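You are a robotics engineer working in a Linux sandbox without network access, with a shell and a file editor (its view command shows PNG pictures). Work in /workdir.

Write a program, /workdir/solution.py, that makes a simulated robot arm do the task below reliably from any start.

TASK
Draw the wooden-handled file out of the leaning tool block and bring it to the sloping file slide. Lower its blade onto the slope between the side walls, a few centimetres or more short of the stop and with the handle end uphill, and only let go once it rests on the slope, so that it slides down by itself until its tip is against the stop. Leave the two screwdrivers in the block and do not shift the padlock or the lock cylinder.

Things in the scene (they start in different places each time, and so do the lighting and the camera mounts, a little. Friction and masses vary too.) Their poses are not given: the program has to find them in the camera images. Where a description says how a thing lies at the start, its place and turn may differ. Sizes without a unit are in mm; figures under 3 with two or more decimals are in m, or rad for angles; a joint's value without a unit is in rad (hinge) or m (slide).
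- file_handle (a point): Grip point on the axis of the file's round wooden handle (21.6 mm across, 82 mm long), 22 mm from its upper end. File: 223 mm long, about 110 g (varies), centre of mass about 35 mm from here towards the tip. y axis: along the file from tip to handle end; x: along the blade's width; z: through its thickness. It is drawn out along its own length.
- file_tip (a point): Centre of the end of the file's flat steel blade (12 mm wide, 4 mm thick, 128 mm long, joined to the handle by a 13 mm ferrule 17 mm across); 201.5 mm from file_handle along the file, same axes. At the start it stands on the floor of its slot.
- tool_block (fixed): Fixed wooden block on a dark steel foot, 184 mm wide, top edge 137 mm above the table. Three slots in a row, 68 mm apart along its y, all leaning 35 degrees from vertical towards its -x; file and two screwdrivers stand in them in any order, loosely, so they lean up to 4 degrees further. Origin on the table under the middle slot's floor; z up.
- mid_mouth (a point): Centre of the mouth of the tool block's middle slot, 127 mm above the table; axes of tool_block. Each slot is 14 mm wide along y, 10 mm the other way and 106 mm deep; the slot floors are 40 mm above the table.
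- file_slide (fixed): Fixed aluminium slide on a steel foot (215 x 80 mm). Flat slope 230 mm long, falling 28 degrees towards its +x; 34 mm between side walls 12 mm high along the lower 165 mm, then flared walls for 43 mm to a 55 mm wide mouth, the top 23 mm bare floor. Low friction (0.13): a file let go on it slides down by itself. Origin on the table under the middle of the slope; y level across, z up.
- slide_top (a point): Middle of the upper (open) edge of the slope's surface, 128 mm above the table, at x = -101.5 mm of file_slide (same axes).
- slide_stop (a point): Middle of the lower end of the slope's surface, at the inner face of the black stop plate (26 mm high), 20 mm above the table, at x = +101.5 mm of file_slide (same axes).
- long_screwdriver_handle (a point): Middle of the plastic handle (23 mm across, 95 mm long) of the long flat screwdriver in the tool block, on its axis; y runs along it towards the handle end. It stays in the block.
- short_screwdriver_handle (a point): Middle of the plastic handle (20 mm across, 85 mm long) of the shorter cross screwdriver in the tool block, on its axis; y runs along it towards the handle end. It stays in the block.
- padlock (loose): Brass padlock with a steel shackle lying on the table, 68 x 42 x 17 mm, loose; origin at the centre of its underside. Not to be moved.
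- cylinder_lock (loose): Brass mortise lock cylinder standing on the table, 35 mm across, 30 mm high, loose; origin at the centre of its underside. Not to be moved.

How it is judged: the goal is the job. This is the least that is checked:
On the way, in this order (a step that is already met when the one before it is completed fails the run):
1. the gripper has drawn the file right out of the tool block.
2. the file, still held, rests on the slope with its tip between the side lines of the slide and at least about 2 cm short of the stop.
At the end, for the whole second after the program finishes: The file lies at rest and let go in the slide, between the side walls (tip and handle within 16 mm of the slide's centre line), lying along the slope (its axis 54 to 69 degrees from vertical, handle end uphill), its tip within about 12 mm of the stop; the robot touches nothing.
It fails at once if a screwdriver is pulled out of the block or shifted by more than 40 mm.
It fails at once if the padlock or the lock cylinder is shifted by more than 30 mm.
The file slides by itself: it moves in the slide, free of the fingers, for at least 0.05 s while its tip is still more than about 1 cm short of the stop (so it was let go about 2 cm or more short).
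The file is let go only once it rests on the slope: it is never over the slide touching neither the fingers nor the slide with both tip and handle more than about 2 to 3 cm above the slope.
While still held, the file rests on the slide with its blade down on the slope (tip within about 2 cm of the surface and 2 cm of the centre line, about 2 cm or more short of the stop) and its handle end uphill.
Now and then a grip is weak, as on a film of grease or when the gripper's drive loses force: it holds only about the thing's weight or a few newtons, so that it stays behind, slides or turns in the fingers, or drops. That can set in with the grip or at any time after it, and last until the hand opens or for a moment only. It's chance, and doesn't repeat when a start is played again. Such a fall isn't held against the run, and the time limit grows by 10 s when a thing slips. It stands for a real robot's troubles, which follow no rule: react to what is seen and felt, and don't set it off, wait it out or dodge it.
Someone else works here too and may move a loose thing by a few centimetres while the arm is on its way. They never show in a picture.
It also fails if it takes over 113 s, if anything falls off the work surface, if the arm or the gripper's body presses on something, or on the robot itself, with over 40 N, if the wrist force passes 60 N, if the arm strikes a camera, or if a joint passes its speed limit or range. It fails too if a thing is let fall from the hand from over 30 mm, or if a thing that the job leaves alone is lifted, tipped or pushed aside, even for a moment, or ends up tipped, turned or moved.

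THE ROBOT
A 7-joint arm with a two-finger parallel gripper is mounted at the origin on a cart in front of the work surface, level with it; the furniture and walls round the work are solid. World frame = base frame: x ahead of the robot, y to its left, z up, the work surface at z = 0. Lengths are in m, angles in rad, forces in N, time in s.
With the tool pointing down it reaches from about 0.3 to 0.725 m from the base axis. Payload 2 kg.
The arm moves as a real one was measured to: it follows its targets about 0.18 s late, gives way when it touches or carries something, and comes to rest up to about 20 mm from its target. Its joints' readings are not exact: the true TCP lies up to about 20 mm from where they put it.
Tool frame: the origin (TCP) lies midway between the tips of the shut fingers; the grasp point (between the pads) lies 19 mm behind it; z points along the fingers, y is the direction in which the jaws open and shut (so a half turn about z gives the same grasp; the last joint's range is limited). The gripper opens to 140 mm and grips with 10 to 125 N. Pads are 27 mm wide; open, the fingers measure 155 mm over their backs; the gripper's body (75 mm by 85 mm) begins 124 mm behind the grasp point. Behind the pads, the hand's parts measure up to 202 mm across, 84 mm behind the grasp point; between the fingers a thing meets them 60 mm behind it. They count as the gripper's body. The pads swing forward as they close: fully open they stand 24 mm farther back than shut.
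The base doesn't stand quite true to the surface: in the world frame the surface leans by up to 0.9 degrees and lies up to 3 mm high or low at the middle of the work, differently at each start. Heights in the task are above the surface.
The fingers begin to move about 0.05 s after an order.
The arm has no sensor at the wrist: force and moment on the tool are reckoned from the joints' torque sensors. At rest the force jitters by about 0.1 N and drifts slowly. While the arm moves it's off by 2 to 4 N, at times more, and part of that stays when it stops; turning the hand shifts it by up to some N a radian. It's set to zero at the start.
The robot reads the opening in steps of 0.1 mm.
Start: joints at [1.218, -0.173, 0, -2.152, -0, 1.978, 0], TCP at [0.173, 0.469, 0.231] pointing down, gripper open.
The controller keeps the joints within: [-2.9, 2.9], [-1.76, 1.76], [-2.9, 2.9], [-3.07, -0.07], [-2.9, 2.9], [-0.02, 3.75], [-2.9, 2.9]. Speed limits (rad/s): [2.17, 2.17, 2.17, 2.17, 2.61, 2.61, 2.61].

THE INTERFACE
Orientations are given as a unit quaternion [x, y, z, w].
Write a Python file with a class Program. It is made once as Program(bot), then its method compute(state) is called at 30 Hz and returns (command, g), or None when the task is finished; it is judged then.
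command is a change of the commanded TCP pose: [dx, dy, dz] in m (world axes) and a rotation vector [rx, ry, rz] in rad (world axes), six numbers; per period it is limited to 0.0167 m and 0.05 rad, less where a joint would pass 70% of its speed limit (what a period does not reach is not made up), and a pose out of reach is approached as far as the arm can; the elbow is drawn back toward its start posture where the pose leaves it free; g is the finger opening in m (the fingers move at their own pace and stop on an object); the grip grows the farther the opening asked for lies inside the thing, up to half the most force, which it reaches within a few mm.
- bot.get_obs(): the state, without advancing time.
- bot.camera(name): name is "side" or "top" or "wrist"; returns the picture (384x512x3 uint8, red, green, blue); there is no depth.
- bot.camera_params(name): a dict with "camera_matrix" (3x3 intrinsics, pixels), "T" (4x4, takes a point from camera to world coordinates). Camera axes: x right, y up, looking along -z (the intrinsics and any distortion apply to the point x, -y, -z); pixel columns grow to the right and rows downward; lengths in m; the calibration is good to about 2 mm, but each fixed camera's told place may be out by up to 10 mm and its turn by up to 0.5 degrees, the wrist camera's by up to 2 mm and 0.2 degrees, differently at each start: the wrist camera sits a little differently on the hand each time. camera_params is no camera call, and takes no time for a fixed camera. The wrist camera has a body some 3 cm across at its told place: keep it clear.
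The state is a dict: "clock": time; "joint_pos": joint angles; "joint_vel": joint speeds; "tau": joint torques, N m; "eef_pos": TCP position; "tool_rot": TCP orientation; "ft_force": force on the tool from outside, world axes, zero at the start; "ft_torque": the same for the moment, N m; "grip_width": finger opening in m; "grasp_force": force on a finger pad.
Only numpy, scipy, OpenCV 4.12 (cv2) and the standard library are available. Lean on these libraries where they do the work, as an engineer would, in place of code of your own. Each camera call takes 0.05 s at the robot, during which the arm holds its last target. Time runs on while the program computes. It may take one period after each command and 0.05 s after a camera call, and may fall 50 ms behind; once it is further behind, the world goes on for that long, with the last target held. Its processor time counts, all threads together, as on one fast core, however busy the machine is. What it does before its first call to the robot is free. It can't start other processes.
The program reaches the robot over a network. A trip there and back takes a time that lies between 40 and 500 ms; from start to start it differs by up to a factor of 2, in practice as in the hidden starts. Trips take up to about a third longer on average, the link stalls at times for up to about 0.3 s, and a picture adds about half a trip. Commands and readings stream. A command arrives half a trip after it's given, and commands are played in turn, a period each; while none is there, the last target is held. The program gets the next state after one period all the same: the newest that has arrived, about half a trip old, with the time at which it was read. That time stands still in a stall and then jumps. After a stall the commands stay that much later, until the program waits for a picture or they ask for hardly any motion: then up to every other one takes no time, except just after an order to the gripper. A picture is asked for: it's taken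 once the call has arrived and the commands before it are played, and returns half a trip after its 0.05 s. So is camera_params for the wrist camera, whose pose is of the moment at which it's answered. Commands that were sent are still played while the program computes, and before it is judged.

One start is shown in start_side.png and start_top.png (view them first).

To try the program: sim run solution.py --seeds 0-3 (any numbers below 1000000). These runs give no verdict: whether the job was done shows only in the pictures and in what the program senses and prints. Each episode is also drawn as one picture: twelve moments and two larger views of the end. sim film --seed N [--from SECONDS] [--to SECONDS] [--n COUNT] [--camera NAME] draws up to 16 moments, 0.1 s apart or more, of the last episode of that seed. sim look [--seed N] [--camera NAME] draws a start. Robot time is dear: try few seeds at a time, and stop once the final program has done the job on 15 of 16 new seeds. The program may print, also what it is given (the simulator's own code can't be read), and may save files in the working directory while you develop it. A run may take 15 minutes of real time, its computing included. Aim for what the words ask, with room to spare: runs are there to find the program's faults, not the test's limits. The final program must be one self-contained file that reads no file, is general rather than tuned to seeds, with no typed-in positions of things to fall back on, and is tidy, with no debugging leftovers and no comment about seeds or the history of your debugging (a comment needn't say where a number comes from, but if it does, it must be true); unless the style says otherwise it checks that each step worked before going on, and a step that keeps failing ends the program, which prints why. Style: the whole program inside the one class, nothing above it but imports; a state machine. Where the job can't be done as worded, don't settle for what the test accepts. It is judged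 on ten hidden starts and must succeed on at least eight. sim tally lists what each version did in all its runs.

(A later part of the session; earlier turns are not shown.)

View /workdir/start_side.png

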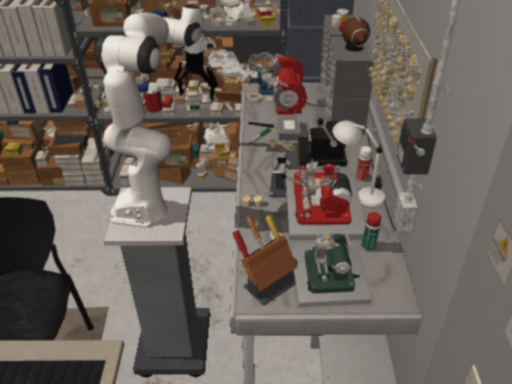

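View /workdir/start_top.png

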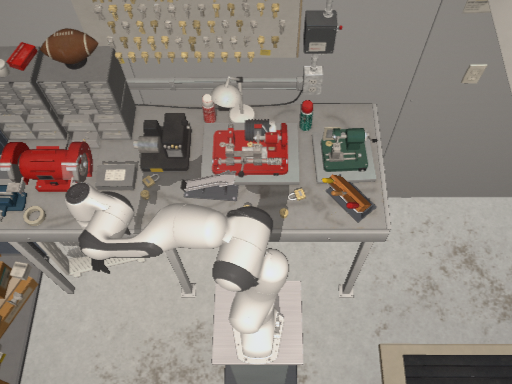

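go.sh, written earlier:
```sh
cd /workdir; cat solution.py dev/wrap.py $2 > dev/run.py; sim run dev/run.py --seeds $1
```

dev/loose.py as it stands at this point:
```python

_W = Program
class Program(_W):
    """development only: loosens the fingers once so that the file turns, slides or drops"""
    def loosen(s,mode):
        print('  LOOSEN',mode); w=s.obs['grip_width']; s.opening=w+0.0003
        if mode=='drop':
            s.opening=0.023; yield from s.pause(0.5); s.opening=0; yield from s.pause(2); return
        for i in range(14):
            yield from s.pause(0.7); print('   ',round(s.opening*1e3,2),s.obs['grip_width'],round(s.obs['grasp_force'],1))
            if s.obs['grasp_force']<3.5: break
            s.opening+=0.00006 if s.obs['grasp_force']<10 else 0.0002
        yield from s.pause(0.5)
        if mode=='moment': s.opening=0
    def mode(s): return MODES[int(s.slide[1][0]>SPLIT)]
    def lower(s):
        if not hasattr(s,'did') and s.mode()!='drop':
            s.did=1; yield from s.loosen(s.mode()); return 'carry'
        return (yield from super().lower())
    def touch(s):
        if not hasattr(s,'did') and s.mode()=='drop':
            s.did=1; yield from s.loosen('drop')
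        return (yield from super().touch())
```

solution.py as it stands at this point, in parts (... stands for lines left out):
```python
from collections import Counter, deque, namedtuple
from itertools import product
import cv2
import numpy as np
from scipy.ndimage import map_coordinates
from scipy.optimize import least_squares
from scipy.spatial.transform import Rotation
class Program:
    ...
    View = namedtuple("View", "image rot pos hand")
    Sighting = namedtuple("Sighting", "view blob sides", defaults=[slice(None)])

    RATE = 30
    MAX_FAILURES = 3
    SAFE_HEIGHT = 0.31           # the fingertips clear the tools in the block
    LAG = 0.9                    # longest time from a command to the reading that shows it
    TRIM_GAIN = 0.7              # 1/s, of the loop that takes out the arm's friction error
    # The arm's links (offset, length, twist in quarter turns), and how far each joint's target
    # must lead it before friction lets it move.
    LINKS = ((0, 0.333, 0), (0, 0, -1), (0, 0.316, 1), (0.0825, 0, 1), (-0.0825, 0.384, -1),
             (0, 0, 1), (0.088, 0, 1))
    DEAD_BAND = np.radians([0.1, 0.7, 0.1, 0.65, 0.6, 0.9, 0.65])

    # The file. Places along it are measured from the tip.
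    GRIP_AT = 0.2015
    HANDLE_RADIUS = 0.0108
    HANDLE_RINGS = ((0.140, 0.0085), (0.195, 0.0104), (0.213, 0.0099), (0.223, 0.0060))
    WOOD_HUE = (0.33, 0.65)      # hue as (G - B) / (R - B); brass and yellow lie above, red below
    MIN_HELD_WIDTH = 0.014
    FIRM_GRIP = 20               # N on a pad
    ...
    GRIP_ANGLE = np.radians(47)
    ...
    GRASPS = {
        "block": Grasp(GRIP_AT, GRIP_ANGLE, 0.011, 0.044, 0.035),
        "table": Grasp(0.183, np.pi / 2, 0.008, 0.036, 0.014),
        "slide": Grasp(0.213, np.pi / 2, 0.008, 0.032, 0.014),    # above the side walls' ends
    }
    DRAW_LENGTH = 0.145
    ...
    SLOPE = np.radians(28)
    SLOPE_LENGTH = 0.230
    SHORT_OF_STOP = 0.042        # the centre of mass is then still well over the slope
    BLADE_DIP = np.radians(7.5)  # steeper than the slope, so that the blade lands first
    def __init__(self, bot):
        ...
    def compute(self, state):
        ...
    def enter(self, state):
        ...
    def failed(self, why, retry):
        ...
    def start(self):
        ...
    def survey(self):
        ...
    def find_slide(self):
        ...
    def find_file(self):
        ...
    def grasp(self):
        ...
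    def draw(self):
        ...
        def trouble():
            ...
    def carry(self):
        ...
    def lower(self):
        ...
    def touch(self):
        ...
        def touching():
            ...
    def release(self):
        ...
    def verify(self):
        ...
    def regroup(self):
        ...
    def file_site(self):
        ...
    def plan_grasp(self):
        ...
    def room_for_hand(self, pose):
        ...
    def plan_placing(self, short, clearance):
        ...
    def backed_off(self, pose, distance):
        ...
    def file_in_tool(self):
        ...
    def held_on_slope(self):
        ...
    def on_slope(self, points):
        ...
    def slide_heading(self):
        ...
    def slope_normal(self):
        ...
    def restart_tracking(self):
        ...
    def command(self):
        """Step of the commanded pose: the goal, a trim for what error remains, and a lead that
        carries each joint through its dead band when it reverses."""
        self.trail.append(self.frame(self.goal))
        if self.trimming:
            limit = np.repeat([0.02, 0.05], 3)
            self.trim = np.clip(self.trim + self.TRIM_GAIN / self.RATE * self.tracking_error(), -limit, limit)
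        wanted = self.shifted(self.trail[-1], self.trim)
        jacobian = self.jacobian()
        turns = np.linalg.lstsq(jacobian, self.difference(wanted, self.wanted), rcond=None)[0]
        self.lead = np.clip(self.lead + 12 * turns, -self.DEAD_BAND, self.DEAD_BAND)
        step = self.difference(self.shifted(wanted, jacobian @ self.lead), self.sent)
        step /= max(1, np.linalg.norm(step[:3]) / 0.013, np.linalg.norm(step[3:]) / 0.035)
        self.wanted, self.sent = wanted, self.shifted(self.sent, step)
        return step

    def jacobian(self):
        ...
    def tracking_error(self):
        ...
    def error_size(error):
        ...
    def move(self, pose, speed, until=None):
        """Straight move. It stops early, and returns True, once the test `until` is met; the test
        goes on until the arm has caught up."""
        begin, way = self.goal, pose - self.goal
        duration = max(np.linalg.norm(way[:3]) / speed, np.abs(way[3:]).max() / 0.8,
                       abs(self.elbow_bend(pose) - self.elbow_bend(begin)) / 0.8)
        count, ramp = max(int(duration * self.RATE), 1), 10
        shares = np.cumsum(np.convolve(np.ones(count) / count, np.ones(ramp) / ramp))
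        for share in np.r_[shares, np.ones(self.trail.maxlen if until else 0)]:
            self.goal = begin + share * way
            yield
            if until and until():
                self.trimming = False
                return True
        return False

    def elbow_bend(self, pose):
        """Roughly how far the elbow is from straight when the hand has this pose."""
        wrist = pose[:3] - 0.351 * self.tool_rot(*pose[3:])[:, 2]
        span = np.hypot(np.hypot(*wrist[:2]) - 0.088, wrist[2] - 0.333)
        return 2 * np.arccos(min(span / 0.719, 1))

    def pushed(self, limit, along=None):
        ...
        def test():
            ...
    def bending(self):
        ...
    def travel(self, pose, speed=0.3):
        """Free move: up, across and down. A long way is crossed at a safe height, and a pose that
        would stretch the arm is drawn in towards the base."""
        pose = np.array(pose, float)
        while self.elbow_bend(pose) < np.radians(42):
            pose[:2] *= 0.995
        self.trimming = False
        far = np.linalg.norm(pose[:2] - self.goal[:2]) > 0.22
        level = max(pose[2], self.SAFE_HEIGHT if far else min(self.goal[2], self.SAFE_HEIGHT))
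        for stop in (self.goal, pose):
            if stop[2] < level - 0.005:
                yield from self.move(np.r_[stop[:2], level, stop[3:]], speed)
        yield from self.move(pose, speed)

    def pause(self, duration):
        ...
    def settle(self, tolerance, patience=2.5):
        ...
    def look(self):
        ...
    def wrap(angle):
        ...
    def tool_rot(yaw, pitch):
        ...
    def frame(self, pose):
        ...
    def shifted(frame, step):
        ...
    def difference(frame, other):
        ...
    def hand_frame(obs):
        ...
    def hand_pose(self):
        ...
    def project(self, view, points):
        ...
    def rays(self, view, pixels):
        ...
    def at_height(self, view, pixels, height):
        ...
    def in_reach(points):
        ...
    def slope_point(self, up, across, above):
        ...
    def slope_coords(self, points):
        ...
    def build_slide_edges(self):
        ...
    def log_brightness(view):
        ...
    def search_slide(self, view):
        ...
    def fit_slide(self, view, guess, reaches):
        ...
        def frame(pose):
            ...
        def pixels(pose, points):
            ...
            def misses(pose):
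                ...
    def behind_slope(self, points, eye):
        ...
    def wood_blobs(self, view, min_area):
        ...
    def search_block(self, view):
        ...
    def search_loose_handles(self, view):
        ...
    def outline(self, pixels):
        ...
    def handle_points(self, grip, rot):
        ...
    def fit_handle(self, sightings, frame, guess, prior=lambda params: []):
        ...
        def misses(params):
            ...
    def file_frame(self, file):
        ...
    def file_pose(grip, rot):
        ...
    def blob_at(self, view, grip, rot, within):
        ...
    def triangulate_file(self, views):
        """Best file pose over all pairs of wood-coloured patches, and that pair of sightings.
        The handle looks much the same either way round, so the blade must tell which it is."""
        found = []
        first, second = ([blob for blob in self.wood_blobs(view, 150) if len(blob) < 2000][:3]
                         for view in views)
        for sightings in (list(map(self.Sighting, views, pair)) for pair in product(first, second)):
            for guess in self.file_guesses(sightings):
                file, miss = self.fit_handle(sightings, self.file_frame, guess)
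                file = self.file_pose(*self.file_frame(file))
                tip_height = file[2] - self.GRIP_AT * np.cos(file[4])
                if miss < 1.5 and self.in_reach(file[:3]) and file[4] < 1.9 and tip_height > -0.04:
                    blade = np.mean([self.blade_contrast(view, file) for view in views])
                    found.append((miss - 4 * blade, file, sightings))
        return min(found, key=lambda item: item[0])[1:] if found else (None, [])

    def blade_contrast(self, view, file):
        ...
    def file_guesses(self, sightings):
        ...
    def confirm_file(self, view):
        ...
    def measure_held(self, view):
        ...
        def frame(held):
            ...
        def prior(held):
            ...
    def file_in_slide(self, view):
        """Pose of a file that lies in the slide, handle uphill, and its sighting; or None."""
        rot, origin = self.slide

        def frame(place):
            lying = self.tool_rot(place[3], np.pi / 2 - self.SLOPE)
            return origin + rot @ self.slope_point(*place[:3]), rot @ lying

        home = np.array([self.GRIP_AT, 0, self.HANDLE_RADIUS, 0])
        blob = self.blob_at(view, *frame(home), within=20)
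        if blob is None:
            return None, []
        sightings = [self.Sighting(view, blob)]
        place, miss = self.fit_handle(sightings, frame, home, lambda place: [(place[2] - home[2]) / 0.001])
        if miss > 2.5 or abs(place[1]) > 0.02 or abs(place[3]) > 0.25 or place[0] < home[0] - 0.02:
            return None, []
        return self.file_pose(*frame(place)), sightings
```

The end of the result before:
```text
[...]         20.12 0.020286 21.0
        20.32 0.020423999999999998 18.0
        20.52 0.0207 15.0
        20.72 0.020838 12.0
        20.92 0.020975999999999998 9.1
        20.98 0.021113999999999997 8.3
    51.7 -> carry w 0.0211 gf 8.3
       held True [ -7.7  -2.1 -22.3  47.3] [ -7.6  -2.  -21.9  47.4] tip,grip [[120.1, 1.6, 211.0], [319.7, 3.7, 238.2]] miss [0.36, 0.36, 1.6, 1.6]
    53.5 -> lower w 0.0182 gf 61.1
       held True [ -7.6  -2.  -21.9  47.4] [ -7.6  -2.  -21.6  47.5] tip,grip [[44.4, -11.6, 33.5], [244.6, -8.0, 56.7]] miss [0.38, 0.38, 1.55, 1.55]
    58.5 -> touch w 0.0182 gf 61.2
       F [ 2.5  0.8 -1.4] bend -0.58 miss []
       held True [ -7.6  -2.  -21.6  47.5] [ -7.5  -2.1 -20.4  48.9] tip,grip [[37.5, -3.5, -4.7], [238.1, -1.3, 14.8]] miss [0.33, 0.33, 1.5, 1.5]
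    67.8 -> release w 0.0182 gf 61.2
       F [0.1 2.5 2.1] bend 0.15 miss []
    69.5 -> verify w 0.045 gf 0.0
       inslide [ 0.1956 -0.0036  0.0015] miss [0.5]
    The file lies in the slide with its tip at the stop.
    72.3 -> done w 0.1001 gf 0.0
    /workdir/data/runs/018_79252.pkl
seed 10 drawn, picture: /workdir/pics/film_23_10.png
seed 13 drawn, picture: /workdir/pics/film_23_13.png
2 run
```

```bash
cd /workdir; python3 -m dev.tr 18; python3 -m dev.show 19; python3 -c "
from dev.show import *
d,P=load(18)
for s,st,g,tr,o in d['L'][::7]:
  P.trail.append(P.frame(g))
  if (s=='grasp' and st['clock']>21) or (s in('lower','touch') and st['clock']>53): print(s,round(st['clock'],1),((st['eef_pos']-g[:3])*1e3).round(1),(tr*1e3).round(),np.degrees(st['joint_pos']).round(1))
"
```

View /workdir/m.png

```text
18 9/23 9/6 2/11 -6/21 -12/33 -12/34 -12/34 -8/30 5/12 12/3 8/8 3/14 -5/25 -10/31 -9/30 4/19 13/4 14/3 2/15 -10/33 -11/35 -5/27 7/8 9/0 10/-2 9/-5 5/-6 2/-7 -1/-7 -3/-8
grasp 21.1 [ 2.  -5.8 25.1] [0. 0. 0. 0. 0. 0.] [ -36.4    1.2   -5.  -102.     2.3   94.3   14.2]
grasp 21.3 [ 1.5 -3.   7.7] [0. 0. 0. 0. 0. 0.] [ -36.4    1.2   -4.8 -104.5    2.3   96.6   14.3]
grasp 21.5 [ 1.5 -2.1  3.6] [0. 0. 0. 0. 0. 0.] [ -36.4    1.2   -4.7 -105.1    2.3   97.2   14.3]
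grasp 21.8 [ 1.5 -1.8  1.5] [0. 0. 0. 0. 0. 0.] [ -36.6    1.2   -4.4 -105.4    2.3   97.5   14.3]
grasp 22.0 [ 1.5 -1.9  1.5] [0. 0. 0. 0. 0. 0.] [ -36.8    1.2   -4.2 -105.4    2.3   97.5   14.3]
grasp 22.2 [ 1.5 -1.9  1.5] [0. 0. 0. 0. 0. 0.] [ -36.9    1.2   -4.1 -105.4    2.3   97.5   14.3]
grasp 22.5 [ 1.5 -1.9  1.5] [0. 0. 0. 0. 0. 0.] [ -37.1    1.2   -3.9 -105.4    2.3   97.5   14.3]
grasp 23.8 [ 1.7 -2.   4.4] [0. 0. 0. 0. 0. 0.] [ -38.     1.2   -3.1 -105.4    2.3   97.5   14.3]
grasp 24.0 [ 2.  -2.3 11.5] [0. 0. 0. 0. 0. 0.] [ -38.     1.2   -3.1 -105.4    2.3   97.5   14.3]
grasp 24.2 [ 2.1 -2.4 15. ] [0. 0. 0. 0. 0. 0.] [ -38.     1.2   -3.1 -105.4    2.3   97.5   14.3]
grasp 24.5 [-2.5 -0.3  6.3] [ 0.  0. -0. -0. -1. -2.] [ -38.2    1.6   -3.  -106.2    2.3   97.7   14.3]
grasp 24.7 [-4.1 -0.9 -3.4] [ 1.  0.  0.  0. -3. -3.] [ -38.5    2.5   -2.9 -106.5    2.4   98.    14.3]
grasp 24.9 [-3.9 -0.6 -8.3] [ 1.  0.  1. -1. -6. -3.] [ -38.6    3.    -2.8 -106.5    2.4   98.2   14.3]
grasp 25.2 [-2.9 -1.5 -8.4] [ 2.  0.  2. -2. -9. -4.] [ -38.8    3.    -2.7 -106.5    2.6   98.4   14.3]
grasp 25.4 [-2.  -2.2 -8.2] [  2.   1.   4.  -3. -11.  -4.] [ -39.     3.    -2.6 -106.5    2.7   98.6   14.3]
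grasp 25.6 [ 0.6 -2.3 -2.7] [  2.   1.   5.  -3. -12.  -4.] [ -39.1    2.4   -2.4 -106.5    2.8   98.8   14.3]
grasp 25.9 [ 2.6 -1.6  3.3] [  2.   1.   5.  -3. -11.  -4.] [ -39.1    2.    -2.2 -106.5    2.8   98.8   14.3]
grasp 26.1 [ 4.5 -1.5 11.3] [  2.   2.   5.  -2. -10.  -5.] [ -39.1    2.    -2.  -106.5    2.9   98.8   14.3]
grasp 26.3 [ 5.6 -2.6 19.9] [ 1.  2.  4. -1. -9. -6.] [ -39.1    1.9   -1.9 -106.5    2.9   98.8   14.3]
grasp 26.6 [ 6.5 -3.9 28.2] [ 0.  1.  4. -0. -7. -7.] [ -39.2    1.9   -1.9 -106.5    2.9   98.8   14.3]
grasp 26.8 [ 7.2 -4.8 32.7] [-0.  1.  4.  1. -6. -8.] [ -39.3    1.9   -1.8 -107.1    2.9   99.3   14.3]
grasp 27.0 [ 6.7 -5.  32.8] [-1.  2.  3.  1. -5. -9.] [ -39.3    1.9   -1.7 -108.3    2.9  100.4   14.3]
grasp 27.3 [ 5.6 -4.4 28.8] [ -1.   2.   3.   2.  -4. -10.] [ -39.4    1.9   -1.7 -109.7    2.9  101.7   14.3]
grasp 27.5 [ 4.2 -3.2 21. ] [ -2.   2.   3.   2.  -3. -10.] [ -39.4    1.9   -1.6 -110.9    3.   102.9   14.3]
grasp 27.7 [ 2.6 -1.7 12.5] [ -2.   2.   3.   2.  -2. -11.] [ -39.5    1.9   -1.6 -112.2    3.   104.    14.3]
grasp 27.9 [ 1.1 -0.5  6.2] [ -2.   1.   3.   2.  -2. -11.] [ -39.5    1.9   -1.5 -113.1    3.   104.9   14.3]
grasp 28.2 [-1.  -0.6  3.7] [ -2.   1.   2.   2.  -2. -11.] [ -39.6    1.9   -1.5 -113.5    3.   105.1   14.3]
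grasp 28.4 [-2.5 -1.8  3.3] [ -2.   2.   2.   2.  -2. -10.] [ -39.9    1.9   -1.5 -113.6    3.   105.1   14.3]
grasp 28.7 [-3.8 -1.8  2.5] [-1.  2.  1.  1. -2. -9.] [ -40.     1.9   -1.5 -113.7    3.   105.1   14.3]
grasp 28.9 [-3.9 -1.2  1.6] [-1.  2.  1.  1. -3. -8.] [ -40.     1.9   -1.5 -113.8    3.   105.2   14.3]
grasp 29.1 [-3.1  1.7 -0.1] [-0.  2.  1. -0. -3. -8.] [ -40.     1.9   -1.2 -114.1    3.   105.3   14.3]
grasp 29.4 [-3.6  3.  -1.9] [ 1.  2.  1. -1. -4. -8.] [ -40.     1.9   -1.1 -114.3    3.   105.4   14.3]
grasp 29.6 [-4.   3.8 -4.2] [ 1.  1.  2. -3. -6. -8.] [ -40.     2.1   -1.  -114.5    3.   105.6   14.3]
grasp 29.8 [-3.7  4.  -6.4] [ 2.  1.  2. -4. -7. -8.] [ -40.     2.3   -1.  -114.5    3.   105.7   14.3]
grasp 30.1 [-1.1  1.9 -6.5] [ 2.  1.  2. -4. -7. -8.] [ -40.     2.3   -1.  -114.5    3.   106.2   14.3]
grasp 30.3 [ 2.2 -1.  -4.4] [ 2.  1.  2. -4. -7. -8.] [ -40.     2.3   -1.  -114.2    3.   106.6   14.3]
grasp 30.5 [ 3.5 -2.9 -2.2] [ 2.  1.  2. -4. -7. -8.] [ -40.     2.3   -1.  -113.9    2.9  106.6   14.3]
grasp 30.8 [ 3.5 -3.  -2.1] [ 2.  1.  2. -4. -7. -8.] [ -40.     2.3   -1.  -113.9    2.9  106.6   14.3]
lower 53.8 [-1.5  3.  12.8] [ 0.  3.  3. -2. -7. -6.] [ 15.9  -0.1   0.6 -92.4   5.5  95.3 -60.6]
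lower 54.0 [-1.6  5.8 38.2] [ 0.  2.  3. -1. -7. -4.] [ 15.9  -0.1   0.6 -92.4   5.5  95.3 -60.6]
lower 54.2 [-1.6  8.6 64. ] [ 1.  2.  3. -0. -8. -1.] [ 15.9  -0.1   0.6 -92.4   5.5  95.3 -60.7]
lower 54.5 [ 0.2 11.1 85.2] [ 1.  2.  3.  1. -8.  2.] [ 15.9  -0.1   0.5 -93.1   5.6  96.1 -61. ]
lower 54.7 [ 3.8 11.9 84.7] [ 0.  2.  3.  1. -8.  4.] [ 15.9  -0.1   0.2 -96.9   5.6  99.9 -61.9]
lower 55.0 [ 4.9 12.1 82.4] [-0.  1.  4.  2. -9.  5.] [  15.9   -0.1   -0.  -101.     5.8  103.7  -62.7]
lower 55.2 [ 5.2 12.4 83.4] [ -1.   1.   4.   3. -10.   6.] [  15.9   -0.1   -0.2 -104.6    5.9  107.2  -63.5]
lower 55.4 [ 4.1 12.1 83. ] [ -2.   0.   4.   3. -10.   6.] [  15.9   -0.1   -0.5 -108.3    6.1  110.9  -64.3]
lower 55.6 [ 2.1 10.4 72.6] [ -2.  -0.   4.   3. -11.   6.] [  15.9   -0.1   -0.7 -111.8    6.3  114.4  -65. ]
lower 55.9 [-1.3  6.4 47. ] [ -2.  -1.   4.   4. -11.   6.] [  15.8   -0.1   -0.8 -115.7    6.6  118.4  -65.8]
lower 56.1 [-5.6  2.1 19.2] [ -2.  -1.   4.   4. -11.   6.] [  15.6    0.6   -0.9 -119.     6.9  122.1  -66.6]
lower 56.3 [-8.7 -1.2 -9.1] [ -1.  -1.   4.   4. -14.   6.] [  15.4    2.5   -0.9 -120.6    7.1  124.6  -67.1]
lower 56.6 [ -7.5  -1.8 -12.5] [  1.  -0.   6.   5. -17.   6.] [  15.4    2.9   -0.9 -120.7    7.1  125.1  -67.2]
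lower 56.8 [ -4.3  -1.3 -10.5] [  2.   0.   8.   6. -20.   6.] [  15.4    2.9   -0.9 -120.6    7.1  125.4  -67.2]
lower 57.0 [ 1.3 -0.5 -6.1] [  2.   0.  10.   6. -21.   6.] [  15.3    2.8   -0.9 -120.2    7.1  125.7  -67.2]
lower 57.3 [5.9 0.3 2.3] [  2.   0.  10.   6. -21.   6.] [  15.3    2.2   -0.9 -119.9    7.2  125.8  -67.2]
lower 57.5 [ 8.4  1.  10.8] [  2.   0.  10.   6. -21.   6.] [  15.3    1.4   -0.9 -119.8    7.2  125.8  -67.2]
touch 58.6 [ 8.5  1.2 11.4] [  2.   0.  10.   6. -21.   6.] [  15.3    1.4   -0.9 -119.8    7.2  125.8  -67.2]
touch 58.8 [ 8.6  2.  12.4] [  2.   0.  10.   6. -21.   6.] [  15.3    1.4   -0.9 -119.8    7.2  125.8  -67.2]
touch 59.0 [ 8.7  2.1 12.5] [  1.  -0.   8.   5. -16.   7.] [  15.3    1.4   -0.9 -119.8    7.2  125.8  -67.2]
touch 59.3 [ 8.3  1.9 12.1] [ -1.  -0.   6.   4. -11.   7.] [  15.3    1.4   -0.9 -119.9    7.2  125.8  -67.3]
touch 59.5 [ 1.8 -0.7  4.9] [-2. -0.  5.  3. -8.  7.] [  15.2    1.4   -0.9 -120.7    7.2  125.8  -67.6]
touch 59.8 [-6.  -2.8 -7.2] [-1.  0.  5.  3. -7.  7.] [  15.2    2.    -0.9 -121.4    7.2  125.7  -67.7]
touch 60.0 [ -9.1  -3.  -13.1] [ 0.  1.  7.  4. -9.  6.] [  15.2    2.6   -0.9 -121.5    7.2  125.6  -67.8]
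touch 60.2 [ -9.5  -1.5 -13. ] [  2.   1.   9.   4. -12.   5.] [  15.2    2.6   -0.7 -121.4    7.2  125.5  -67.8]
touch 60.5 [-4.7 -0.1 -8.2] [  3.   1.  11.   5. -14.   3.] [  15.2    2.6   -0.7 -120.8    7.2  125.5  -67.8]
touch 60.7 [-1.9  0.7 -5.4] [  3.   1.  12.   5. -15.   2.] [  15.2    2.6   -0.7 -120.5    7.2  125.5  -67.8]
touch 60.9 [2.9 1.9 0.1] [  3.   1.  13.   5. -15.   0.] [  15.2    2.5   -0.7 -119.9    7.2  125.5  -67.8]
touch 61.1 [6.9 2.2 7.2] [  2.   1.  12.   4. -12.  -1.] [  15.1    2.    -0.7 -119.6    7.2  125.5  -67.8]
touch 61.4 [ 8.6  1.  10.8] [ 1.  0. 10.  3. -8. -2.] [  14.9    1.7   -0.7 -119.6    7.2  125.5  -67.8]
touch 61.6 [ 8.5  0.3 10.9] [-0.  0.  9.  2. -4. -3.] [  14.9    1.7   -0.7 -119.6    7.2  125.5  -67.8]
touch 61.9 [ 4.6 -0.6  9.6] [-1.  0.  7.  0. -0. -3.] [  14.8    1.7   -0.7 -119.6    7.2  124.8  -67.8]
touch 62.1 [-4.6 -2.8  0.2] [-1.  0.  6.  0.  0. -4.] [  14.8    1.9   -0.7 -120.4    7.2  124.4  -67.8]
touch 62.3 [ -9.7  -3.1 -10.3] [-0.  1.  7.  1. -3. -5.] [  14.8    2.8   -0.6 -120.6    7.2  124.4  -67.8]
touch 62.5 [-10.4  -2.6 -11.8] [ 2.  1.  9.  1. -8. -6.] [  14.8    2.9   -0.5 -120.6    7.2  124.4  -67.8]
touch 62.8 [-10.4  -2.6 -11.8] [  3.   2.  11.   2. -13.  -8.] [  14.8    2.9   -0.5 -120.6    7.2  124.4  -67.8]
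touch 63.0 [-2.3 -0.7 -5.2] [  4.   2.  12.   3. -17.  -9.] [  14.8    2.9   -0.5 -119.9    7.2  124.7  -67.8]
touch 63.2 [7.8 2.2 9.2] [  4.   2.  12.   3. -16. -10.] [  14.8    2.4   -0.5 -118.9    7.2  124.8  -67.8]
touch 63.5 [ 9.7  3.8 16.6] [  2.   2.  10.   1. -13. -11.] [  14.8    1.9   -0.5 -118.8    7.2  124.8  -67.7]
touch 63.7 [10.4  5.1 18.9] [  1.   1.   8.   0.  -9. -12.] [  14.8    1.9   -0.5 -118.8    7.2  124.9  -67.6]
touch 63.9 [ 7.8  5.5 17.9] [ -1.   1.   5.  -1.  -5. -12.] [  14.8    1.9   -0.5 -119.2    7.2  124.9  -67.4]
touch 64.2 [ 1.   3.6 11.9] [ -1.   1.   4.  -2.  -4. -12.] [  14.7    1.9   -0.5 -120.1    7.2  124.9  -67.4]
touch 64.4 [-5.   2.8  3.1] [ -1.   1.   4.  -2.  -6. -12.] [  14.7    2.6   -0.5 -120.6    7.2  124.9  -67.4]
touch 64.7 [-6.9  2.4 -1.3] [  0.   1.   4.  -1.  -9. -12.] [  14.6    3.    -0.5 -120.9    7.2  125.1  -67.4]
touch 64.9 [-7.8  2.4 -1.5] [  1.   0.   4.  -0. -13. -11.] [  14.5    3.1   -0.5 -121.2    7.2  125.3  -67.4]
touch 65.1 [-7.7  3.2 -0.1] [  3.  -0.   5.   0. -18. -10.] [  14.5    3.1   -0.5 -121.3    7.2  125.5  -67.4]
touch 65.3 [-7.3  3.3  0.1] [  4.  -1.   5.   1. -22.  -9.] [  14.4    3.1   -0.5 -121.6    7.2  125.9  -67.4]
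touch 65.6 [-5.8  3.6  0.8] [  5.  -1.   5.   2. -26.  -8.] [  14.4    3.1   -0.5 -121.8    7.2  126.4  -67.4]
touch 65.8 [-4.1  4.2  1.9] [  6.  -2.   5.   3. -29.  -6.] [  14.3    3.1   -0.5 -122.1    7.2  126.9  -67.4]
touch 66.0 [-2.5  4.5  2.2] [  6.  -2.   5.   3. -30.  -4.] [  14.2    3.1   -0.5 -122.3    7.3  127.5  -67.4]
touch 66.3 [-1.1  3.9  1. ] [  6.  -2.   5.   3. -30.  -4.] [  14.1    3.1   -0.5 -122.6    7.5  128.1  -67.7]
touch 66.5 [ 0.1  3.2 -0.1] [  6.  -2.   5.   3. -30.  -4.] [  13.9    3.1   -0.5 -122.9    7.7  128.7  -68.1]
touch 66.7 [ 1.1  2.6 -1.2] [  6.  -2.   5.   3. -30.  -4.] [  13.8    3.1   -0.5 -123.1    7.9  129.1  -68.5]
```

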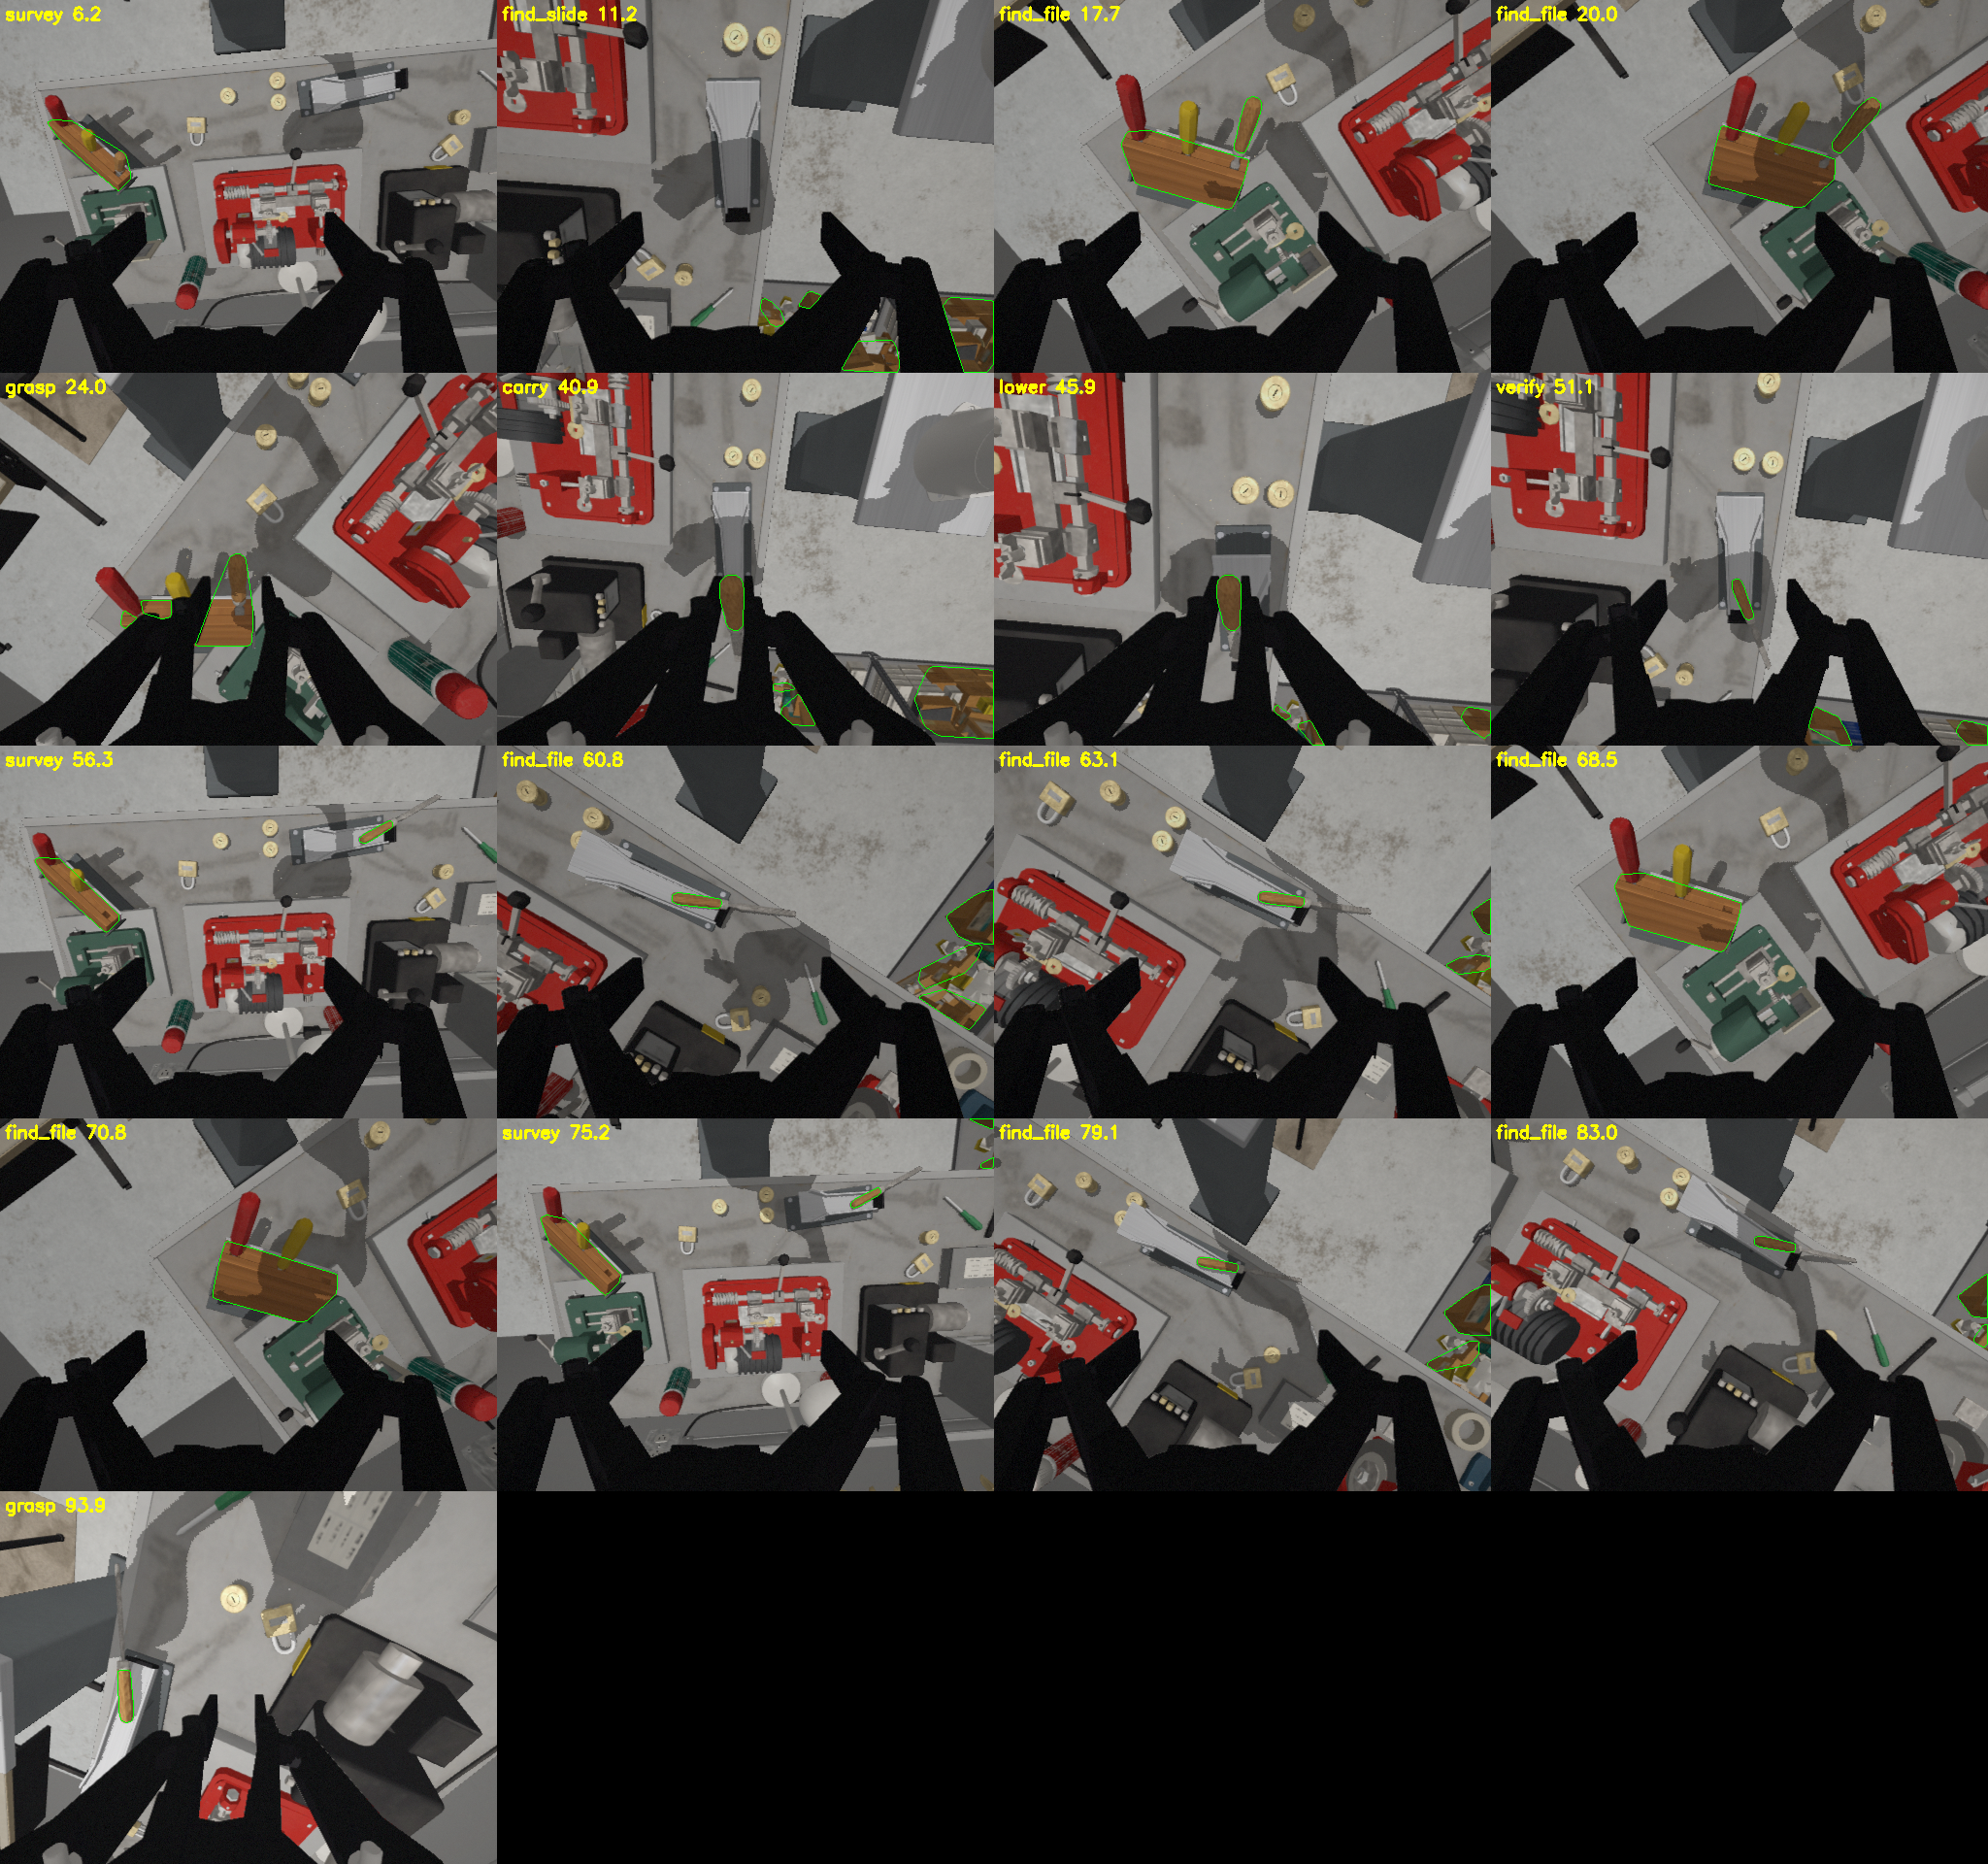

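```bash
cd /workdir; python3 -c "
from dev.show import *
d,P=load(19)
for s,st,g,tr,o in d['L'][::12]:
  if 62<st['clock']<90: print(s,round(st['clock'],1),g.round(2),((st['eef_pos']-g[:3])*1e3).round(),np.degrees(st['joint_pos']).round(),np.abs(st['joint_vel']).max().round(2),round(np.degrees(P.elbow_bend(g))))
for n in (18,19,7,9,13):
  d,P=load(n);Q=np.array([l[1]['joint_pos'] for l in d['L'] if l[1]['clock']<50]);V=np.array([l[1]['joint_vel'] for l in d['L'] if l[1]['clock']<50]);print(np.degrees(Q.min(0)).round(),np.degrees(Q.max(0)).round(),np.abs(V).max(0).round(2))
"
```

```text
find_file 63.2 [ 0.5   0.22  0.29  0.54 -0.09] [ 5. -0. -0.] [  25.    1.   -1. -102.   -1.   99.   -7.] 0.0 74
find_file 63.6 [ 0.5   0.21  0.31  0.52 -0.09] [  4.  10. -23.] [  25.    1.   -1. -102.   -1.   99.   -7.] 0.0 72
find_file 64.0 [ 0.51  0.1   0.31  0.3  -0.09] [ -7. 117. -10.] [  25.    1.   -1. -100.   -1.   98.   -7.] 0.21 76
find_file 64.4 [ 0.53 -0.02  0.31  0.04 -0.09] [-18. 220.   6.] [ 24.   0.  -2. -99.  -1.  96.  -7.] 0.18 74
find_file 64.8 [ 0.54 -0.14  0.31 -0.22 -0.09] [-13. 222.   6.] [  17.   -1.   -7. -101.   -1.   96.   -6.] 0.35 67
find_file 65.2 [ 0.56 -0.26  0.31 -0.47 -0.09] [-25. 219.   6.] [   9.   -2.  -13. -101.   -0.   96.   -5.] 0.36 52
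find_file 65.6 [ 0.57 -0.33  0.31 -0.63 -0.09] [-25. 178.   6.] [  0.   3. -17. -95.   2.  96.  -4.] 0.51 35
find_file 66.0 [ 0.57 -0.33  0.28 -0.63 -0.09] [-15.  61.  29.] [-11.  16. -19. -79.   6.  91.  -1.] 0.89 42
find_file 66.4 [ 0.57 -0.33  0.28 -0.63 -0.09] [-4. -2. 22.] [-18.  26. -18. -66.   9.  87.   0.] 0.12 42
find_file 66.8 [ 0.57 -0.33  0.28 -0.63 -0.09] [5. 0. 8.] [-19.  26. -16. -68.   8.  89.   1.] 0.12 42
find_file 67.2 [ 0.57 -0.33  0.28 -0.63 -0.09] [ 4. -1.  5.] [-21.  26. -14. -68.   7.  89.   2.] 0.1 42
find_file 67.6 [ 0.57 -0.33  0.28 -0.63 -0.09] [ 5. -1.  5.] [-22.  26. -11. -68.   6.  89.   2.] 0.08 42
find_file 68.8 [ 0.53 -0.39  0.28 -0.63 -0.09] [46. 55.  5.] [-25.  26.  -8. -68.   5.  90.   3.] 0.0 43
find_file 69.2 [ 0.49 -0.44  0.28 -0.63 -0.09] [ 84. 107.   5.] [-25.  26.  -8. -68.   4.  90.   3.] 0.08 42
find_file 69.6 [ 0.49 -0.44  0.28 -0.63 -0.09] [38. 38.  6.] [-32.  26.  -8. -68.   4.  90.  -4.] 0.49 42
survey 70.8 [ 0.49 -0.44  0.28 -0.63 -0.09] [8. 2. 2.] [-38.  26.  -7. -68.   4.  90.  -8.] 0.0 41
survey 71.2 [ 0.49 -0.44  0.35 -0.63 -0.09] [  8.   2. -60.] [-38.  26.  -7. -68.   4.  90.  -8.] 0.0 24
survey 71.6 [ 0.49 -0.44  0.42 -0.63 -0.09] [   6.    5. -134.] [-38.  26.  -6. -67.   4.  89.  -8.] 0.2 0
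survey 72.0 [ 0.49 -0.44  0.45 -0.62 -0.09] [ -4.   7. -92.] [-39.  30.  -5. -50.   4.  75.  -8.] 1.19 0
survey 72.5 [ 0.5  -0.34  0.45 -0.49 -0.05] [-16. -90. -53.] [-41.  37.  -3. -31.   3.  64.  -7.] 0.34 19
survey 72.8 [ 0.51 -0.22  0.45 -0.32 -0.01] [ -38. -194.  -24.] [-41.  41.  -2. -20.   2.  57.  -7.] 1.07 45
survey 73.2 [ 0.52 -0.1   0.45 -0.16  0.03] [ -11. -235.   -9.] [-34.  46.  -1.  -7.   2.  50.  -7.] 0.5 55
survey 73.7 [ 0.53 -0.04  0.45 -0.08  0.05] [  25. -172.    5.] [-22.  45.   0.  -4.   2.  47.  -4.] 0.5 57
survey 74.0 [ 0.53 -0.04  0.45 -0.08  0.05] [ 52. -55.  22.] [-11.  44.   0.  -4.   2.  47.  -2.] 0.47 57
find_file 75.3 [ 0.58 -0.05  0.47 -0.07 -0.01] [ 2. -5.  2.] [-7. 43.  0. -4.  2. 47. -1.] 0.0 26
find_file 75.7 [ 0.55  0.04  0.44  0.07 -0.03] [ 37. -93.  39.] [-7. 43.  0. -4.  2. 47. -1.] 0.0 49
find_file 76.1 [ 0.5   0.14  0.39  0.23 -0.05] [  74. -187.   81.] [-5. 43.  0. -4.  1. 45. -1.] 0.23 64
find_file 76.5 [ 0.46  0.25  0.35  0.4  -0.07] [ 107. -193.  115.] [ 5. 44.  0. -4.  1. 44.  0.] 0.52 70
find_file 76.9 [ 0.43  0.33  0.31  0.54 -0.09] [ 122. -175.  130.] [16. 46.  0. -4.  1. 43.  2.] 0.49 71
find_file 77.3 [ 0.42  0.34  0.28  0.55 -0.09] [ 85. -69. 124.] [28. 50.  0. -4.  1. 43.  4.] 0.49 75
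find_file 77.7 [ 0.42  0.34  0.28  0.55 -0.09] [52.  7. 96.] [36. 53.  0. -4.  0. 44.  5.] 0.11 75
find_file 78.1 [ 0.42  0.34  0.28  0.55 -0.09] [61. 11. 78.] [36. 55.  0. -4.  0. 46.  5.] 0.09 75
find_file 79.3 [ 0.49  0.34  0.35  0.54 -0.2 ] [-1. 17.  6.] [ 34.  56.  40.  -4. -38.  46.   6.] 0.01 39
find_file 79.7 [ 0.49  0.27  0.33  0.54 -0.14] [-5. 79. 26.] [ 34.  56.  40.  -4. -38.  46.   6.] 0.07 59
find_file 80.1 [ 0.5   0.22  0.31  0.55 -0.09] [  6. 109.  39.] [ 32.  56.  40.  -4. -38.  46.   5.] 0.18 70
find_file 80.5 [ 0.5   0.22  0.28  0.55 -0.09] [38. 64. 66.] [ 27.  56.  41.  -4. -40.  46.  -0.] 0.24 75
find_file 80.9 [ 0.5   0.22  0.28  0.55 -0.09] [61. 31. 71.] [ 23.  56.  42.  -4. -41.  47.  -4.] 0.05 75
find_file 81.3 [ 0.5   0.22  0.28  0.55 -0.09] [70. 33. 54.] [ 23.  58.  45.  -4. -44.  49.  -4.] 0.67 75
find_file 81.7 [ 0.5   0.22  0.28  0.55 -0.09] [72. 37. 49.] [ 23.  59.  67.  -4. -67.  49.  -4.] 1.01 75
find_file 82.1 [ 0.5   0.22  0.28  0.55 -0.09] [74. 37. 50.] [ 23.  59.  75.  -4. -75.  49.  -4.] 0.65 75
grasp 83.3 [ 0.56  0.26  0.33  0.38 -0.15] [15. -4.  1.] [ 22.  59.  84.  -4. -83.  49.  -4.] 0.0 42
grasp 83.7 [ 0.52  0.27  0.32  0.05 -0.06] [ 49. -15.   5.] [ 22.  59.  84.  -4. -83.  49.  -4.] 0.03 60
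grasp 84.1 [ 0.49  0.28  0.32 -0.27  0.04] [ 86. -17.   8.] [ 22.  60.  86.  -4. -83.  50.   7.] 0.84 73
grasp 84.5 [ 0.46  0.29  0.32 -0.6   0.13] [121.  -4.  29.] [ 23.  58.  87.  -4. -83.  52.  27.] 1.02 81
grasp 84.9 [ 0.43  0.3   0.31 -0.92  0.23] [147.  16.  58.] [ 26.  56.  87.  -4. -84.  53.  48.] 0.92 82
grasp 85.3 [ 0.4   0.3   0.31 -1.17  0.3 ] [156.  32.  83.] [ 30.  54.  85.  -4. -86.  53.  70.] 0.89 81
grasp 85.7 [ 0.4   0.31  0.27 -1.18  0.3 ] [131.  46. 123.] [ 35.  54.  83.  -4. -89.  50.  90.] 0.9 86
grasp 86.1 [ 0.4   0.31  0.25 -1.18  0.3 ] [109.  53. 137.] [ 38.  54.  81.  -4. -89.  48. 103.] 0.06 88
grasp 86.5 [ 0.4   0.31  0.23 -1.18  0.3 ] [120.  59. 123.] [ 38.  58.  80.  -4. -89.  50. 103.] 0.17 90
grasp 86.9 [ 0.4   0.31  0.2  -1.18  0.3 ] [124.  62. 134.] [ 38.  59.  80.  -4. -89.  51. 103.] 0.04 93
grasp 87.3 [ 0.4   0.31  0.18 -1.18  0.3 ] [131.  67. 138.] [ 38.  61.  80.  -4. -89.  52. 104.] 0.09 95
grasp 87.7 [ 0.4   0.31  0.16 -1.18  0.3 ] [137.  72. 143.] [ 38.  62.  80.  -4. -89.  53. 104.] 0.08 97
grasp 88.1 [ 0.4   0.31  0.13 -1.18  0.3 ] [143.  76. 146.] [ 38.  64.  80.  -4. -89.  55. 104.] 0.08 98
grasp 88.5 [ 0.4   0.31  0.11 -1.18  0.3 ] [148.  81. 150.] [ 38.  66.  80.  -4. -89.  56. 105.] 0.08 100
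grasp 88.9 [ 0.4   0.31  0.09 -1.18  0.3 ] [153.  85. 149.] [ 38.  68.  80.  -4. -89.  57. 105.] 0.08 100
grasp 89.3 [ 0.4   0.31  0.09 -1.18  0.3 ] [157.  88. 129.] [ 38.  70.  80.  -4. -89.  59. 105.] 0.09 101
grasp 89.7 [ 0.4   0.31  0.09 -1.18  0.3 ] [161.  91. 111.] [ 38.  72.  80.  -4. -89.  60. 105.] 0.03 101
[ -40.  -24.  -26. -123.   -7.   74.  -60.] [ 70.  24.  14. -69.   7. 113.  19.] [0.47 0.62 0.27 0.84 0.18 0.76 0.64]
[ -38.  -24.  -26. -139.   -7.   76.  -88.] [ 70.  27.   6. -65.   8. 124.  28.] [0.47 0.62 0.44 0.89 0.21 0.76 0.95]
[ -39.  -27.  -26. -139.   -7.   76.  -58.] [ 70.  29.  10. -59.   8. 128.  14.] [0.52 1.04 0.31 1.21 0.27 0.8  0.64]
[ -36.  -23.  -26. -123.   -7.   76.  -87.] [ 70.  23.   7. -68.   8. 122.  14.] [0.44 0.76 0.29 0.94 0.19 0.8  0.67]
[ -40.  -23.  -26. -123.   -7.   73.  -66.] [ 70.  35.  12. -49.   9. 123.  20.] [0.53 1.02 0.27 1.24 0.25 0.8  0.75]
```

```bash
cd /workdir; python3 - <<'E'
s=open('solution.py').read()
def rep(a,b,n=1):
    global s
    assert s.count(a)>=1,a
    s=s.replace(a,b)
rep("[0.1, 0.7, 0.1, 0.65, 0.6, 0.9, 0.65]","[0.05, 0.1, 0.05, 0.2, 0.3, 0.6, 0.5]");rep("TRIM_GAIN = 0.7 ","TRIM_GAIN = 0.9 ");rep("12 * turns","8 * turns")
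rep('''        while self.elbow_bend(pose) < np.radians(42):
            pose[:2] *= 0.995
''','')
rep('''A long way is crossed at a safe height, and a pose that
        would stretch the arm is drawn in towards the base."""''','''A long way is crossed at a safe height."""''')
rep("begin, way = self.goal, pose - self.goal\n","pose = self.within_reach(pose)\n        begin, way = self.goal, pose - self.goal\n")
rep("    def elbow_bend",'''    def within_reach(self, pose):
        """The pose, drawn in towards the base if need be: a fully stretched arm locks up."""
        pose = np.array(pose, float)
        while self.elbow_bend(pose) < np.radians(42) and np.hypot(*pose[:2]) > 0.3:
            pose[:2] *= 0.995
        return pose

    def elbow_bend''')
rep("file[4] < 1.9 and tip_height > -0.04","-0.04 < tip_height < 0.18")
rep("[(place[2] - home[2]) / 0.001]","[(place[2] - home[2]) / 0.0001]")
open('solution.py','w').write(s)
w=open('dev/loose.py').read()
w=w.replace("s.opening=w+0.0003","s.opening=0.0212").replace("s.obs['grasp_force']<3.5","s.obs['grasp_force']<2.6").replace("0.00006 if s.obs['grasp_force']<10 else 0.0002","(s.obs['grasp_force']-1.8)/15e3").replace("pause(0.7)","pause(1.0)")
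open('dev/loose.py','w').write(w)
E
bash dev/go.sh 10,13 dev/l1.py;  python3 -m dev.tr 20 21
```

```text
seed 10: ran (109.98 s, 0.88 s of it while the program computed)
  peaks (forces smoothed over 0.04 s; joint_speed as a share of its limit): {'wrist_N': 2.6, 'joint_speed': 0.38}
  printed:
    0.3 -> survey w 0.1399 gf 0.0
    6.2 -> find_slide w 0.1399 gf 0.0
      slide [0.4356 0.1921 0.0123] [95.   0.7 -0.7] 0.98 moved [-3. 10.  8.]
    11.3 -> find_file w 0.1399 gf 0.0
       tri (array([ 0.5051, -0.2627,  0.1937]), array([-54.3,  39.3])) miss [0.43, 3.73]
    20.0 -> grasp w 0.1399 gf 0.0
       conf (array([ 0.5049, -0.2633,  0.1952]), array([-54. ,  38.7])) miss [0.45]
    30.6 -> draw w 0.0189 gf 60.7
    34.2 -> carry w 0.0189 gf 60.7
       held True [  1.9   0.  -12.7  47.1] [ -0.3   0.7 -16.6  48.4] tip,grip [[106.0, 5.6, 224.7], [306.5, 5.4, 244.8]] miss [0.43, 0.43, 2.02, 2.02]
    41.4 -> lower w 0.0189 gf 60.7
       held True [ -0.3   0.7 -16.6  48.4] [ -0.7   0.7 -18.2  47.9] tip,grip [[43.0, 5.7, 17.5], [242.5, 4.0, 45.8]] miss [0.39, 0.39, 2.1, 2.1]
    46.4 -> touch w 0.0189 gf 60.7
      LOOSEN drop
    'touch' failed: the file slipped out of the fingers. Going to 'regroup'.
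    47.5 -> regroup w 0.011 gf 0.0
    48.9 -> verify w 0.044 gf 0.0
       inslide None miss []
    'verify' failed: the file does not lie in the slide. Going to 'survey'.
    51.7 -> survey w 0.1001 gf 0.0
    56.9 -> find_file w 0.1399 gf 0.0
       tri None miss [16.19, 16.01, 15.52, 14.95]
    63.7 -> find_file w 0.1399 gf 0.0
       tri None miss []
    'find_file' failed: the file is not in sight. Going to 'survey'.
    71.4 -> survey w 0.1399 gf 0.0
    75.4 -> find_file w 0.1399 gf 0.0
       tri None miss [17.28, 17.13, 15.34, 14.97]
    82.2 -> find_file w 0.1399 gf 0.0
       tri None miss []
    'find_file' failed: the file is not in sight. Going to 'survey'.
    89.9 -> survey w 0.1399 gf 0.0
    93.8 -> find_file w 0.1399 gf 0.0
       tri None miss [17.36, 17.22, 15.39, 14.87]
    100.6 -> find_file w 0.1399 gf 0.0
       tri None miss []
    Giving up, 'find_file' keeps failing: the file is not in sight.
    108.3 -> give_up w 0.1399 gf 0.0
    /workdir/data/runs/021_79252.pkl
seed 13: ran (73.44 s, 0.55 s of it while the program computed)
  peaks (forces smoothed over 0.04 s; joint_speed as a share of its limit): {'wrist_N': 4.68, 'joint_speed': 0.37}
  printed:
    0.3 -> survey w 0.1399 gf 0.0
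    6.2 -> find_slide w 0.1399 gf 0.0
      slide [0.5601 0.2471 0.0116] [78.1  0.7 -0.6] 0.95 moved [-5.  8.  5.]
    10.9 -> find_file w 0.1399 gf 0.0
       tri (array([ 0.3877, -0.3166,  0.1998]), array([-57. ,  38.2])) miss [0.42, 0.34]
    19.3 -> grasp w 0.1399 gf 0.0
       conf (array([ 0.3885, -0.3175,  0.2019]), array([-57.2,  36.6])) miss [0.44]
    29.1 -> draw w 0.0184 gf 60.8
    32.7 -> carry w 0.0184 gf 60.9
       held True [  0.    0.  -11.8  47.1] [ -1.2  -1.9 -13.3  49.4] tip,grip [[105.7, 5.6, 209.7], [306.1, 6.7, 230.6]] miss [0.5, 0.5, 1.75, 1.75]
    39.4 -> lower w 0.0184 gf 60.8
      LOOSEN moment
        18.65 0.019044 46.6
        18.85 0.019181999999999998 43.1
        19.05 0.019458 39.7
        19.25 0.019596 36.3
        19.45 0.019733999999999998 33.0
        19.65 0.019872 29.7
        19.85 0.020148 26.4
        20.05 0.020286 23.2
        20.25 0.020423999999999998 20.0
        20.45 0.020562 16.9
        20.65 0.020838 13.8
        20.85 0.020975999999999998 10.8
        21.05 0.021113999999999997 7.6
        21.11 0.021113999999999997 6.6
    49.8 -> carry w 0.0211 gf 6.6
       held True [ -1.2  -1.9 -13.3  49.4] [ -1.5  -2.  -14.6  49. ] tip,grip [[104.5, 5.7, 210.2], [304.5, 5.5, 235.0]] miss [0.41, 0.41, 1.65, 1.65]
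    51.8 -> lower w 0.0184 gf 60.9
       held True [ -1.5  -2.  -14.6  49. ] [ -2.1  -2.1 -15.6  49. ] tip,grip [[45.5, -0.1, 21.2], [245.3, 0.1, 47.3]] miss [0.3, 0.3, 1.58, 1.58]
    56.8 -> touch w 0.0184 gf 61.0
       F [ 1.5 -1.  -2.1] bend -0.12 miss []
       held True [ -2.1  -2.1 -15.6  49. ] [ -1.9  -2.  -16.   51.3] tip,grip [[37.2, -4.2, -4.5], [238.1, -3.0, 10.2]] miss [0.37, 0.37, 1.48, 1.48]
    67.3 -> release w 0.0184 gf 61.4
       F [1.8 3.7 5.6] bend 0.42 miss []
    69.0 -> verify w 0.045 gf 0.0
       inslide [ 0.2024 -0.0032  0.0108] miss [0.98]
    The file lies in the slide with its tip at the stop.
    71.8 -> done w 0.1001 gf 0.0
    /workdir/data/runs/020_79252.pkl
seed 10 drawn, picture: /workdir/pics/film_25_10.png
seed 13 drawn, picture: /workdir/pics/film_25_13.png
2 run
20 1/27 3/15 2/16 0/19 0/20 -0/21 -0/21 1/20 2/18 2/18 3/17 3/17 4/16 4/16 4/16 4/16 4/16 4/17 3/18 2/18 -2/19 -5/17 -6/14 -7/11 -7/11 -6/7 -4/2 -3/-3 -3/-6 -3/-6 -4/-7 -4/-8 -4/-10 -4/-12
```

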